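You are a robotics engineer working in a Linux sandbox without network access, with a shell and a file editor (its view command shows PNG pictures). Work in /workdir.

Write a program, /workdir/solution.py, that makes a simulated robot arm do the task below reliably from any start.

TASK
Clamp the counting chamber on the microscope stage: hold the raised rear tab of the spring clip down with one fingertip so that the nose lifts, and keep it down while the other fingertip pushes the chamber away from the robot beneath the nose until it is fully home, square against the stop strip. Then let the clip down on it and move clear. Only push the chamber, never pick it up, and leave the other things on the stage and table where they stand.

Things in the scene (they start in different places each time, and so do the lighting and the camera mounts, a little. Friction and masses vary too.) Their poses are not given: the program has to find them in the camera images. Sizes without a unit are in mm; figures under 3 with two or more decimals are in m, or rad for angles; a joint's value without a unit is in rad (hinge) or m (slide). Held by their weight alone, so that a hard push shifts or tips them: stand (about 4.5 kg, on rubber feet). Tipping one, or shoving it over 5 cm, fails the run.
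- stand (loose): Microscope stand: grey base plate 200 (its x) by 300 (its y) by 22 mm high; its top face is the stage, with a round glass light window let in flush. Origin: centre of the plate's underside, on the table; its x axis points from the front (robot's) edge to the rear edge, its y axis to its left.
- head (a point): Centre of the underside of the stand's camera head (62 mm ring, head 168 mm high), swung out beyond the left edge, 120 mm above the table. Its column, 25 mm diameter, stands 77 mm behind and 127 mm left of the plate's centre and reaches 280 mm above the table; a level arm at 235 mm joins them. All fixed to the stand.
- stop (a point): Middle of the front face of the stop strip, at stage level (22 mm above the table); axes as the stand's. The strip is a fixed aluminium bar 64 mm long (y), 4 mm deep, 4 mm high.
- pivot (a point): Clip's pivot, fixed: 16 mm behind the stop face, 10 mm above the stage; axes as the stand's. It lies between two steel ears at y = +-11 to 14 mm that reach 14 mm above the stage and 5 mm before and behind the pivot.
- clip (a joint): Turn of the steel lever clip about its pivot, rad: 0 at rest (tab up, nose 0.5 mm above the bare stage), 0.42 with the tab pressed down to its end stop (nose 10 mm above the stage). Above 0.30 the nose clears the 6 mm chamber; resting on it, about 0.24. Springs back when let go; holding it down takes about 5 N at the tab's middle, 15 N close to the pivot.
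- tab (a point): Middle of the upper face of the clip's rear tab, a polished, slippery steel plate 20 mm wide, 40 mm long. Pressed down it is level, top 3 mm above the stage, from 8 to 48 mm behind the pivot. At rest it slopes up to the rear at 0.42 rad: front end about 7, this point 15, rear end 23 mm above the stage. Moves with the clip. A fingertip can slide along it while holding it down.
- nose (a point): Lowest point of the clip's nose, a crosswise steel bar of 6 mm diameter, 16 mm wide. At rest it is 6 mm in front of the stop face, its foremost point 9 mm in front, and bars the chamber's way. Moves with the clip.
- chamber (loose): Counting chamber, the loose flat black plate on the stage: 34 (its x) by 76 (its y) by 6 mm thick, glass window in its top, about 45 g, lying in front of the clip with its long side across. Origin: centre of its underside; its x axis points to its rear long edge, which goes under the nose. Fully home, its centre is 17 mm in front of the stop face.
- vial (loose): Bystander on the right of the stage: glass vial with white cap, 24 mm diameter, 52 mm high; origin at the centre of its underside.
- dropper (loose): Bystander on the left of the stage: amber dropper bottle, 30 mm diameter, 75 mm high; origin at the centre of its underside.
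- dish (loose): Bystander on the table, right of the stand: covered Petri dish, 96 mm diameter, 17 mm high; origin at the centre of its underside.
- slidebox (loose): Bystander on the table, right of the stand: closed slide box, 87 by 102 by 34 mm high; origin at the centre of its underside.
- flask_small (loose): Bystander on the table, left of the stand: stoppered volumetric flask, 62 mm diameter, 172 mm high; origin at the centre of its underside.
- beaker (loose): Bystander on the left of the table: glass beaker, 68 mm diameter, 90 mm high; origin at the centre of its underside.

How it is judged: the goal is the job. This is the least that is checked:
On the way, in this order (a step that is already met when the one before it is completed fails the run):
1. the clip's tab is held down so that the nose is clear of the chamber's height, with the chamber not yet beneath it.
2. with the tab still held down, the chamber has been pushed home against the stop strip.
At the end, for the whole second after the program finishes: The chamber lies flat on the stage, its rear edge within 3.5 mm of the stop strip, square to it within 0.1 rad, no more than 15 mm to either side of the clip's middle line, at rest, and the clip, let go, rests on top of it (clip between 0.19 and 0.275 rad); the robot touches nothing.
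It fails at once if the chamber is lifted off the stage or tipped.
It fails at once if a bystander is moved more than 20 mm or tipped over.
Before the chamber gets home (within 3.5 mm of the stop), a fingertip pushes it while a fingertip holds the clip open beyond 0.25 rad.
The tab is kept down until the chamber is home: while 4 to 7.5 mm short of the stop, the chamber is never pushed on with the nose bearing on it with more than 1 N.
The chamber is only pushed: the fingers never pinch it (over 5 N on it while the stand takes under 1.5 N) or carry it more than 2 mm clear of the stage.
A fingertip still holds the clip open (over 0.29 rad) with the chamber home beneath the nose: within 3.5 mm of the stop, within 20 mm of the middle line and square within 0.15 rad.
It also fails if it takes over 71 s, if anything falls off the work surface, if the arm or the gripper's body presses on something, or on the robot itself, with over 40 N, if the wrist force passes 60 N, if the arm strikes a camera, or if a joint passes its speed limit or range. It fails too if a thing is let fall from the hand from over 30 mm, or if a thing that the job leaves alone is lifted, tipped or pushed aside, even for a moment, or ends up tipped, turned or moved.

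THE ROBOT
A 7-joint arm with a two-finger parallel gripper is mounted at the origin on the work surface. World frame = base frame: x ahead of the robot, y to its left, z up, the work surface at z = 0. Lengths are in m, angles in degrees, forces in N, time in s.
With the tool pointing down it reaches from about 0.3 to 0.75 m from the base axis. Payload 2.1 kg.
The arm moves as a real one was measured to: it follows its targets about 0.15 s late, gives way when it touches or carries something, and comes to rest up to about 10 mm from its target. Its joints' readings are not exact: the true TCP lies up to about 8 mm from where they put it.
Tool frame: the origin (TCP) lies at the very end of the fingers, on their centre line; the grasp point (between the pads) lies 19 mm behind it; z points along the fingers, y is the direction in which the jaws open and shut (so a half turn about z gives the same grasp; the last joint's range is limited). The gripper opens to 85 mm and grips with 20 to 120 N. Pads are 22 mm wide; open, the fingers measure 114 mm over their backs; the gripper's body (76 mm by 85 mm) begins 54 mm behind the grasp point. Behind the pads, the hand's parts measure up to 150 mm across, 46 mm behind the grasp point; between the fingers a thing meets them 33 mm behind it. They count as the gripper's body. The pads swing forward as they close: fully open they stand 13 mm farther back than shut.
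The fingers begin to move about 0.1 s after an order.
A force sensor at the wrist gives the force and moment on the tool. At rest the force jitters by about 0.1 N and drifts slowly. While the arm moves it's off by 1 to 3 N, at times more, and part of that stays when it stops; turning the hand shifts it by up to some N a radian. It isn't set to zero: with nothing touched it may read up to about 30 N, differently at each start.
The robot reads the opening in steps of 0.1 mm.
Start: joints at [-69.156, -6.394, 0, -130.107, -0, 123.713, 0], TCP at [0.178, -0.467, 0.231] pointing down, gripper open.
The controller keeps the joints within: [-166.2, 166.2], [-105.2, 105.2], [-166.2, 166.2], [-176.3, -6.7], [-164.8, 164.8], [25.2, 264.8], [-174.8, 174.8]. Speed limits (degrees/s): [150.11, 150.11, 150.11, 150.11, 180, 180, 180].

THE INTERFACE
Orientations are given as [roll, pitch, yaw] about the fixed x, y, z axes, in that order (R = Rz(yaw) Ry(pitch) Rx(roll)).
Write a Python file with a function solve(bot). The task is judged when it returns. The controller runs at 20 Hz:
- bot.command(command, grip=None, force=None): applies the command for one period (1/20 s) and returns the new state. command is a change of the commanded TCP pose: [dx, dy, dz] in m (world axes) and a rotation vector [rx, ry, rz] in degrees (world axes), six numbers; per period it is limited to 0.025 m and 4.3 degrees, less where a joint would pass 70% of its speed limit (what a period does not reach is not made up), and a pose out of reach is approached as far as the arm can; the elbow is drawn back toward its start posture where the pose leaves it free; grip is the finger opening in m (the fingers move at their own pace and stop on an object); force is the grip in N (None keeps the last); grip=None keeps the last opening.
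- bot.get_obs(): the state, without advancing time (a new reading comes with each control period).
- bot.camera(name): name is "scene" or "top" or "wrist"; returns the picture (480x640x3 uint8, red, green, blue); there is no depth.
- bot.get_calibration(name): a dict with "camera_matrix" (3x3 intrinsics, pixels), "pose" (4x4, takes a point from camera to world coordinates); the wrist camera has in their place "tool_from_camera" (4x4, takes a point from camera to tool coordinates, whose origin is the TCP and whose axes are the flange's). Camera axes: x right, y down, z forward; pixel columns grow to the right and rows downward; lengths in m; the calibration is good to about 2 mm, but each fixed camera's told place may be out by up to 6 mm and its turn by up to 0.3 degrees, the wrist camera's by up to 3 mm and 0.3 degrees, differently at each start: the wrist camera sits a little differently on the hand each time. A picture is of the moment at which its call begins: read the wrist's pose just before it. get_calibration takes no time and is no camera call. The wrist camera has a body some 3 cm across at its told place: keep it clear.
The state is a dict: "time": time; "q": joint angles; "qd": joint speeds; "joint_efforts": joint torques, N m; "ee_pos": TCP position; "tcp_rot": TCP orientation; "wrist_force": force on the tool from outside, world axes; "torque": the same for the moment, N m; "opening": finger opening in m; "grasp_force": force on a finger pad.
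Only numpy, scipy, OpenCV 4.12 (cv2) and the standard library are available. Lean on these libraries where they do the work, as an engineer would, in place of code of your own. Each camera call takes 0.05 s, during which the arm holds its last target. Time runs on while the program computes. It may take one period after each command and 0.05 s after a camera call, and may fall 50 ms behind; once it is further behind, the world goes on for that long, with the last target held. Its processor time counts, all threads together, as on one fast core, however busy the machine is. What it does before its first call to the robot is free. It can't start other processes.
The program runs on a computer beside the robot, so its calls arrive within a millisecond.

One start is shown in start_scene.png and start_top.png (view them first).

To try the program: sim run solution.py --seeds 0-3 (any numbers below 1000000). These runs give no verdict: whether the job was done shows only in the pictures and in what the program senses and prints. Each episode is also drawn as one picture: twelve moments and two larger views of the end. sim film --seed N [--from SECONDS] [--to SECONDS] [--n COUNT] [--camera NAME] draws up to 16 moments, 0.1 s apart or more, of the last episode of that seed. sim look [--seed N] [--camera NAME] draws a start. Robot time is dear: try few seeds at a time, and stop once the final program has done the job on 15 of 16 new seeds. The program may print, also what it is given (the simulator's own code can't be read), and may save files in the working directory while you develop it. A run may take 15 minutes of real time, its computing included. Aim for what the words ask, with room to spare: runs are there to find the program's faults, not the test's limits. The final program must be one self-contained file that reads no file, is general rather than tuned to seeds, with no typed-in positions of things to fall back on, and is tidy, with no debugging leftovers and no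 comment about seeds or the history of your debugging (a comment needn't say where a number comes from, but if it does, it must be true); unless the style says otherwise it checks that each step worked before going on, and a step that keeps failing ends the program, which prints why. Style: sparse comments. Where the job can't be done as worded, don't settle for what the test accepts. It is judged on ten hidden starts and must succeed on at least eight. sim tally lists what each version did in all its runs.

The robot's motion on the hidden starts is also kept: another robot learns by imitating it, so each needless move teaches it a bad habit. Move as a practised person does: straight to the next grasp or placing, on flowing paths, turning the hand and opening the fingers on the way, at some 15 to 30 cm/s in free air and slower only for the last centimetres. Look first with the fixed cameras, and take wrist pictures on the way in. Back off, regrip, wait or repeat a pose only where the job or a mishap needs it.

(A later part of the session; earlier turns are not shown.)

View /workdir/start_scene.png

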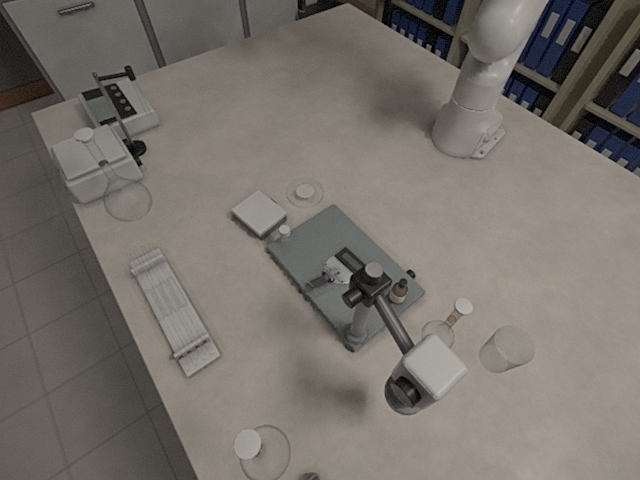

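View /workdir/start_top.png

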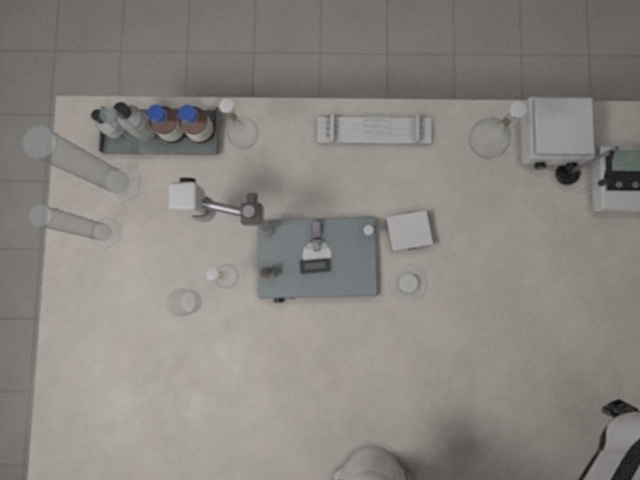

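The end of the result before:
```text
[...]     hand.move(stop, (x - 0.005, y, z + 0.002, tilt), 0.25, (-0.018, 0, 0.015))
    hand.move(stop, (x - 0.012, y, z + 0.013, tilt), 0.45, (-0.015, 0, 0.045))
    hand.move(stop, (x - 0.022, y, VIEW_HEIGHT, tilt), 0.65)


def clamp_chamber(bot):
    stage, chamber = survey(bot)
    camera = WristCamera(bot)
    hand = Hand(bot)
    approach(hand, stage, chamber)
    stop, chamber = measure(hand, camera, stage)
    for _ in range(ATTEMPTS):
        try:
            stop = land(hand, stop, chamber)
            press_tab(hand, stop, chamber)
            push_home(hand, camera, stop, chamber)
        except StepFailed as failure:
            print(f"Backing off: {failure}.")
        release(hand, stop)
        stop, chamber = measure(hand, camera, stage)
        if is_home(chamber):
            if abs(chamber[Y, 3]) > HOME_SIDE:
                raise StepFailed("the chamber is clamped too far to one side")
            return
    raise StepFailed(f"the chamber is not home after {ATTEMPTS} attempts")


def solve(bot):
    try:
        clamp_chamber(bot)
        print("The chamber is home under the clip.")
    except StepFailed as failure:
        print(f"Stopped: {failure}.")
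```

```bash
cd /workdir; sim run solution.py --seeds 100-107 | tee outA | grep -v 'printed'
```

```text
seed 100: ran (10.2 s)
  peaks (forces smoothed over 0.04 s; joint_speed as a share of its limit): {'wrist_N': 11.88, 'joint_speed': 0.4}
    The chamber is home under the clip.
seed 101: ran (10.4 s)
  peaks (forces smoothed over 0.04 s; joint_speed as a share of its limit): {'wrist_N': 11.8, 'joint_speed': 0.27}
    The chamber is home under the clip.
seed 102: ran (10.5 s)
  peaks (forces smoothed over 0.04 s; joint_speed as a share of its limit): {'wrist_N': 11.95, 'joint_speed': 0.36}
    The chamber is home under the clip.
seed 103: ran (10.1 s)
  peaks (forces smoothed over 0.04 s; joint_speed as a share of its limit): {'wrist_N': 12.23, 'joint_speed': 0.19}
    The chamber is home under the clip.
seed 104: ran (10.8 s)
  peaks (forces smoothed over 0.04 s; joint_speed as a share of its limit): {'wrist_N': 12.64, 'joint_speed': 0.4}
    The chamber is home under the clip.
seed 105: ran (11.1 s)
  peaks (forces smoothed over 0.04 s; joint_speed as a share of its limit): {'wrist_N': 12.14, 'joint_speed': 0.36}
    The chamber is home under the clip.
seed 106: ran (9.85 s)
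  peaks (forces smoothed over 0.04 s; joint_speed as a share of its limit): {'wrist_N': 11.7, 'joint_speed': 0.29}
    The chamber is home under the clip.
seed 107: ran (10.35 s)
  peaks (forces smoothed over 0.04 s; joint_speed as a share of its limit): {'wrist_N': 12.61, 'joint_speed': 0.25}
    The chamber is home under the clip.
seed 100 drawn, picture: /workdir/pics/film_22_100.png
seed 101 drawn, picture: /workdir/pics/film_22_101.png
seed 102 drawn, picture: /workdir/pics/film_22_102.png
seed 103 drawn, picture: /workdir/pics/film_22_103.png
seed 104 drawn, picture: /workdir/pics/film_22_104.png
seed 105 drawn, picture: /workdir/pics/film_22_105.png
seed 106 drawn, picture: /workdir/pics/film_22_106.png
seed 107 drawn, picture: /workdir/pics/film_22_107.png
8 run
```

```bash
cd /workdir; cat > ends.py <<'E'
import cv2,sys,numpy as np
T=[]
for f in sys.argv[1:]:
    i=cv2.imread(f);T+=[np.hstack([i[675:1075,80:520],cv2.resize(i[800:1050,760:1060],(480,400))])]
cv2.imwrite('m.png',np.vstack([np.hstack(T[i:i+2]) for i in range(0,len(T),2)]))
E
python3 ends.py $(grep -o '/workdir/pics.*png' outA); sim film --seed 105 --from 3.5 --to 10 --n 16 --camera wrist | tee o2; cp $(grep -o '/workdir/pics.*png' o2) m0.png
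```

View /workdir/m.png

View /workdir/m0.png

```text
picture: /workdir/pics/part_0_105.png
```

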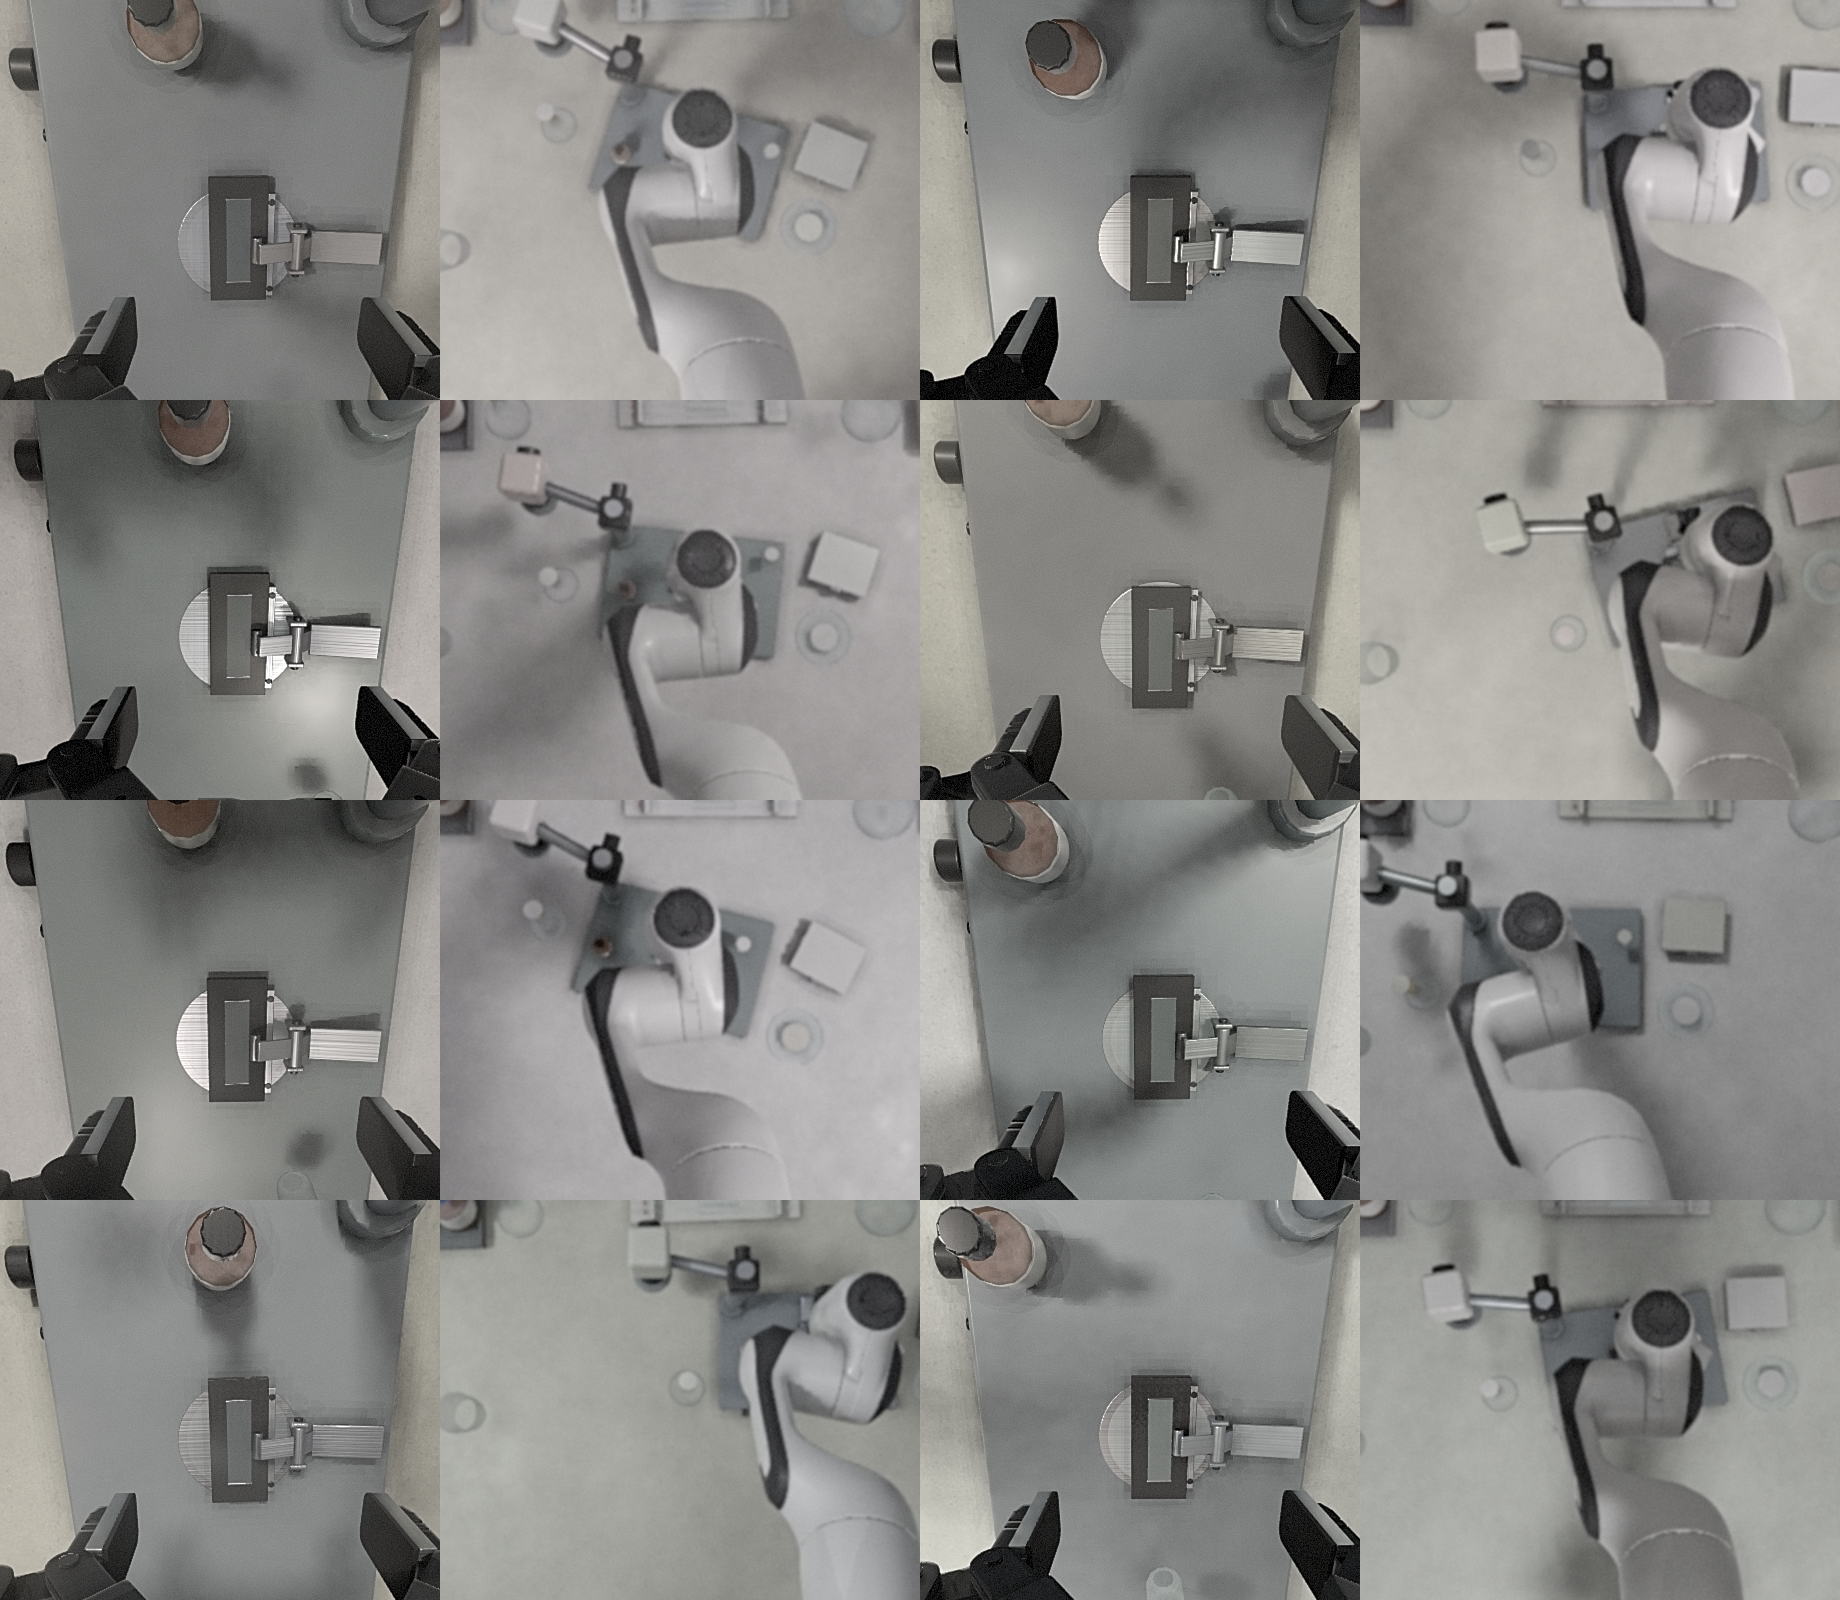

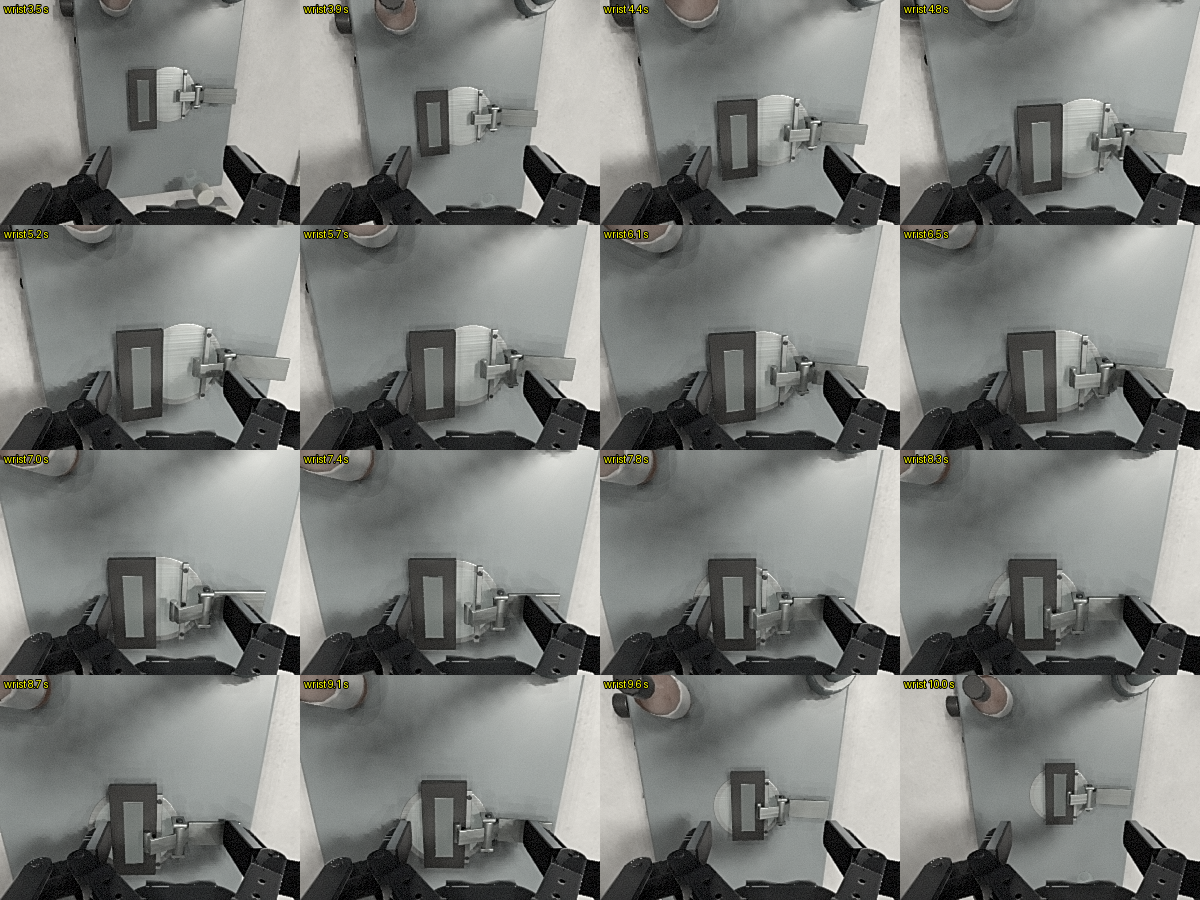

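```bash
cd /workdir; sim run solution.py --seeds 108-115 | tee outB | grep -v 'printed\|drawn'; python3 ends.py $(grep -o '/workdir/pics.*png' outB); sim tally; grep -n 'dbg\|seed\|open(\|print\|refine\.q' solution.py
```

View /workdir/m.png

```text
seed 108: ran (10.9 s)
  peaks (forces smoothed over 0.04 s; joint_speed as a share of its limit): {'wrist_N': 12.48, 'joint_speed': 0.34}
    The chamber is home under the clip.
seed 109: ran (10.7 s)
  peaks (forces smoothed over 0.04 s; joint_speed as a share of its limit): {'wrist_N': 11.69, 'joint_speed': 0.37}
    The chamber is home under the clip.
seed 110: ran (10.55 s)
  peaks (forces smoothed over 0.04 s; joint_speed as a share of its limit): {'wrist_N': 12.19, 'joint_speed': 0.31}
    The chamber is home under the clip.
seed 111: ran (9.95 s)
  peaks (forces smoothed over 0.04 s; joint_speed as a share of its limit): {'wrist_N': 12.04, 'joint_speed': 0.21}
    The chamber is home under the clip.
seed 112: ran (10.65 s)
  peaks (forces smoothed over 0.04 s; joint_speed as a share of its limit): {'wrist_N': 14.02, 'joint_speed': 0.45}
    The chamber is home under the clip.
seed 113: ran (10.0 s)
  peaks (forces smoothed over 0.04 s; joint_speed as a share of its limit): {'wrist_N': 12.26, 'joint_speed': 0.23}
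    The chamber is home under the clip.
seed 114: ran (10.0 s)
  peaks (forces smoothed over 0.04 s; joint_speed as a share of its limit): {'wrist_N': 12.26, 'joint_speed': 0.21}
    The chamber is home under the clip.
seed 115: ran (10.75 s)
  peaks (forces smoothed over 0.04 s; joint_speed as a share of its limit): {'wrist_N': 11.68, 'joint_speed': 0.24}
    The chamber is home under the clip.
8 run
version 1, probe.py: 1 runs, on seeds 0; peak wrist force 0 N, highest fall 0 mm, largest shift of a thing to be left alone 0 mm
version 2, ex.py: 2 runs, on seeds 1-2; peak wrist force 12 N, highest fall 0 mm, largest shift of a thing to be left alone 0 mm
version 3, dev.py: 1 runs, on seeds 2; peak wrist force 20 N, highest fall 0 mm, largest shift of a thing to be left alone 0 mm
version 4, dev.py: 1 runs, on seeds 5; peak wrist force 16 N, highest fall 0 mm, largest shift of a thing to be left alone 0 mm
version 5, dev.py: 2 runs, on seeds 7-8; peak wrist force 12 N, highest fall 0 mm, largest shift of a thing to be left alone 0 mm
version 6, dev.py: 6 runs, on seeds 10-15; peak wrist force 13 N, highest fall 0 mm, largest shift of a thing to be left alone 0 mm
version 7, fault.py: 1 runs, on seeds 15; peak wrist force 11 N, highest fall 0 mm, largest shift of a thing to be left alone 0 mm
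version 8, solution.py as it stands: 16 runs, on seeds 100-115; peak wrist force 14 N, highest fall 0 mm, largest shift of a thing to be left alone 0 mm
418:            print(f"Backing off: {failure}.")
431:        print("The chamber is home under the clip.")
433:        print(f"Stopped: {failure}.")
```

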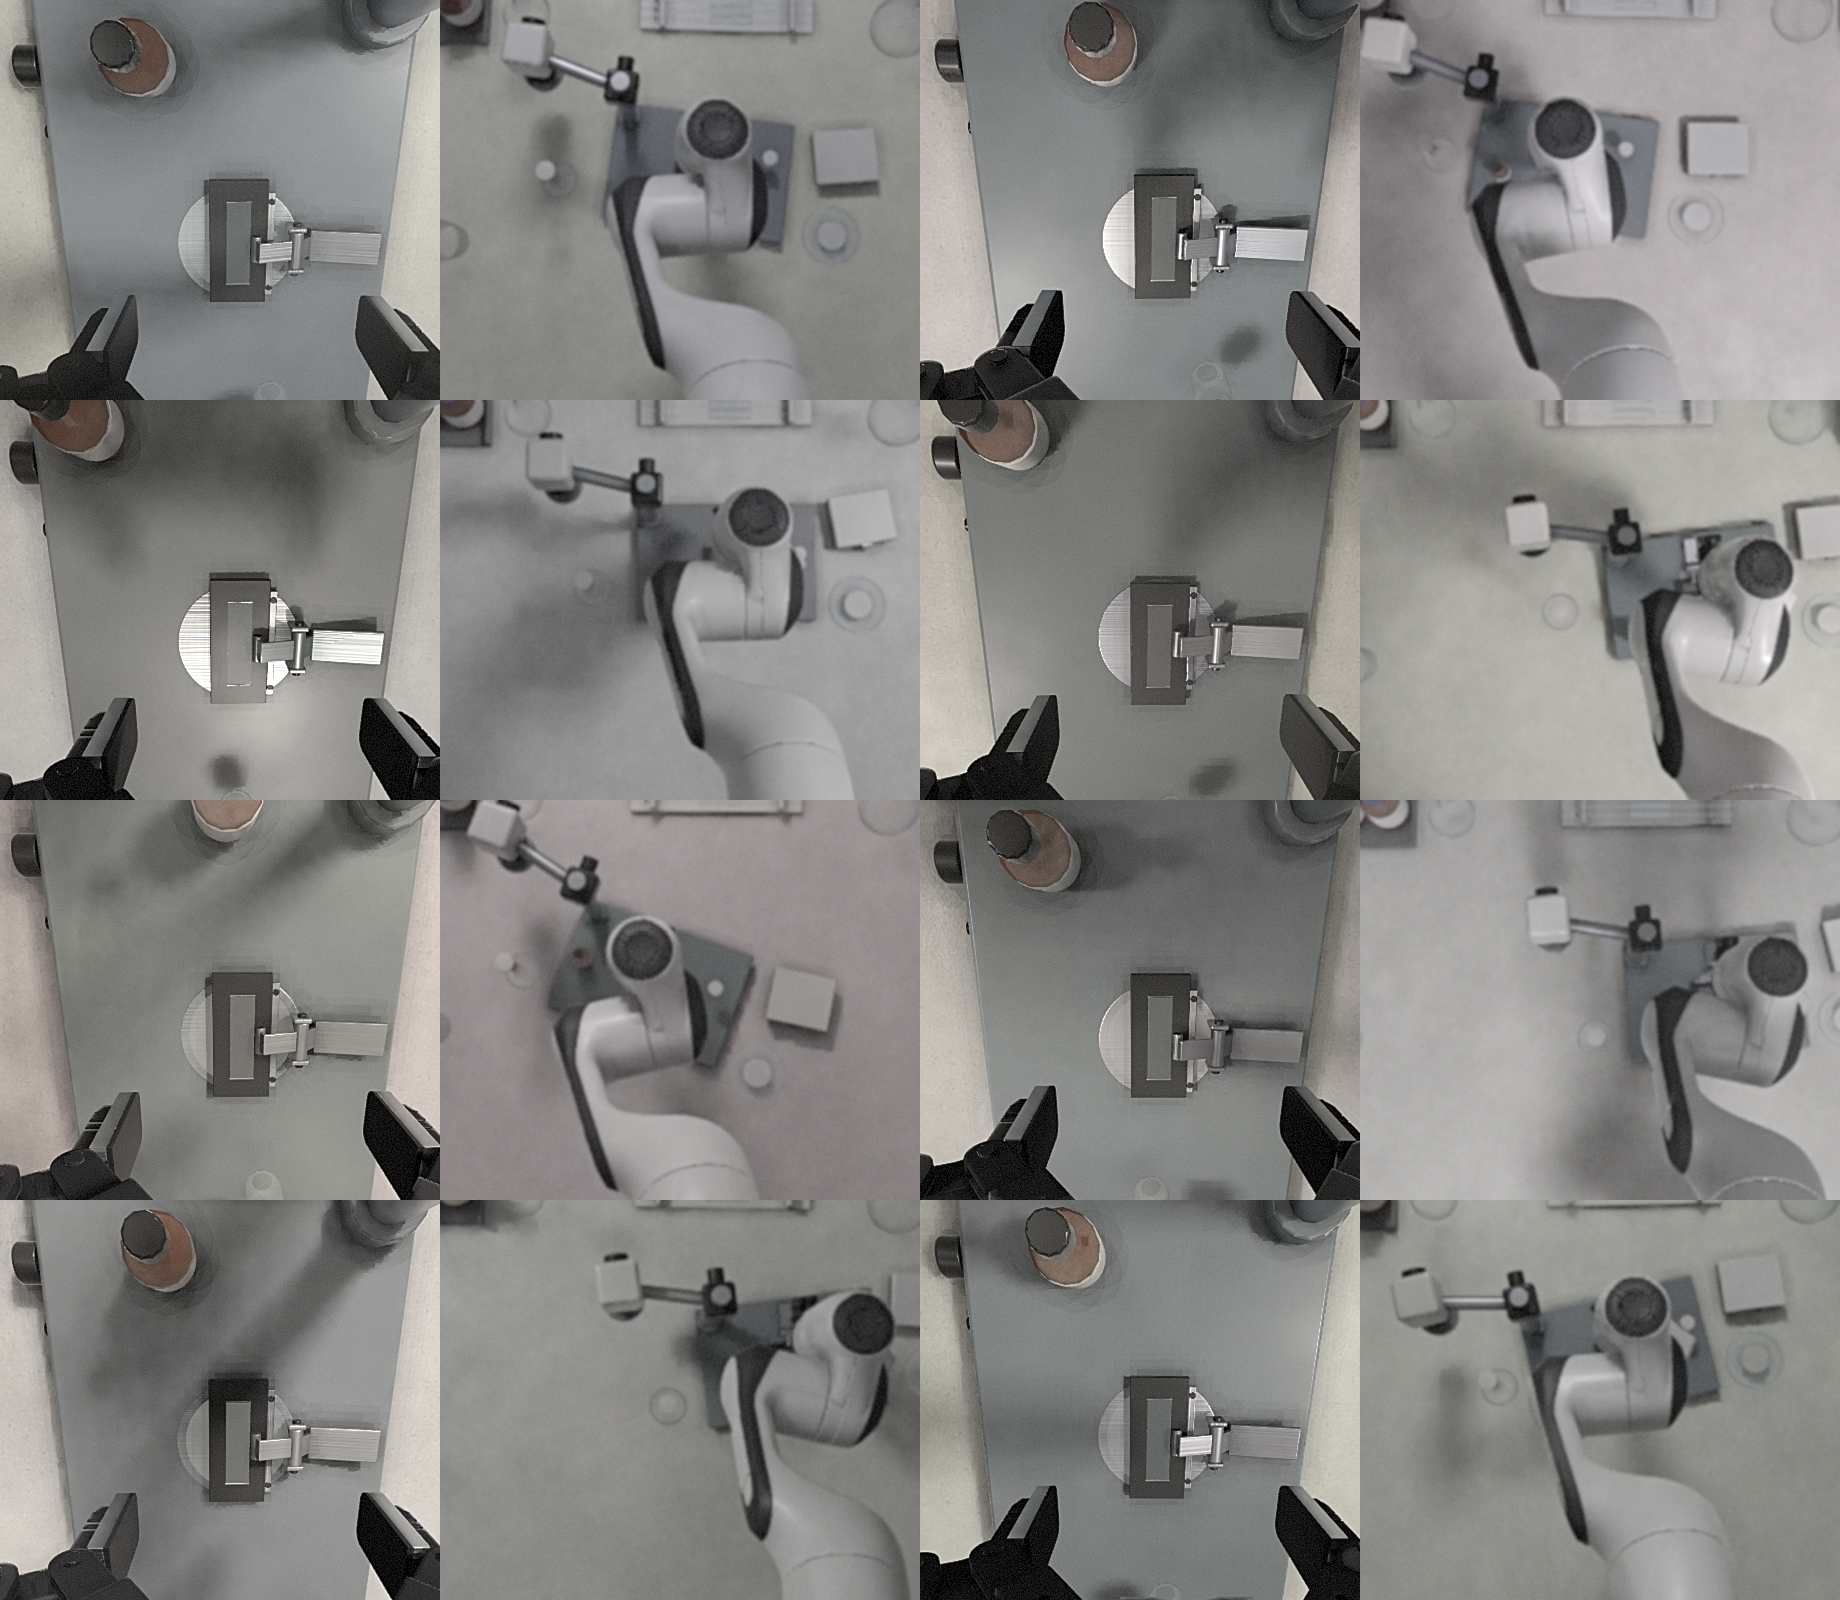

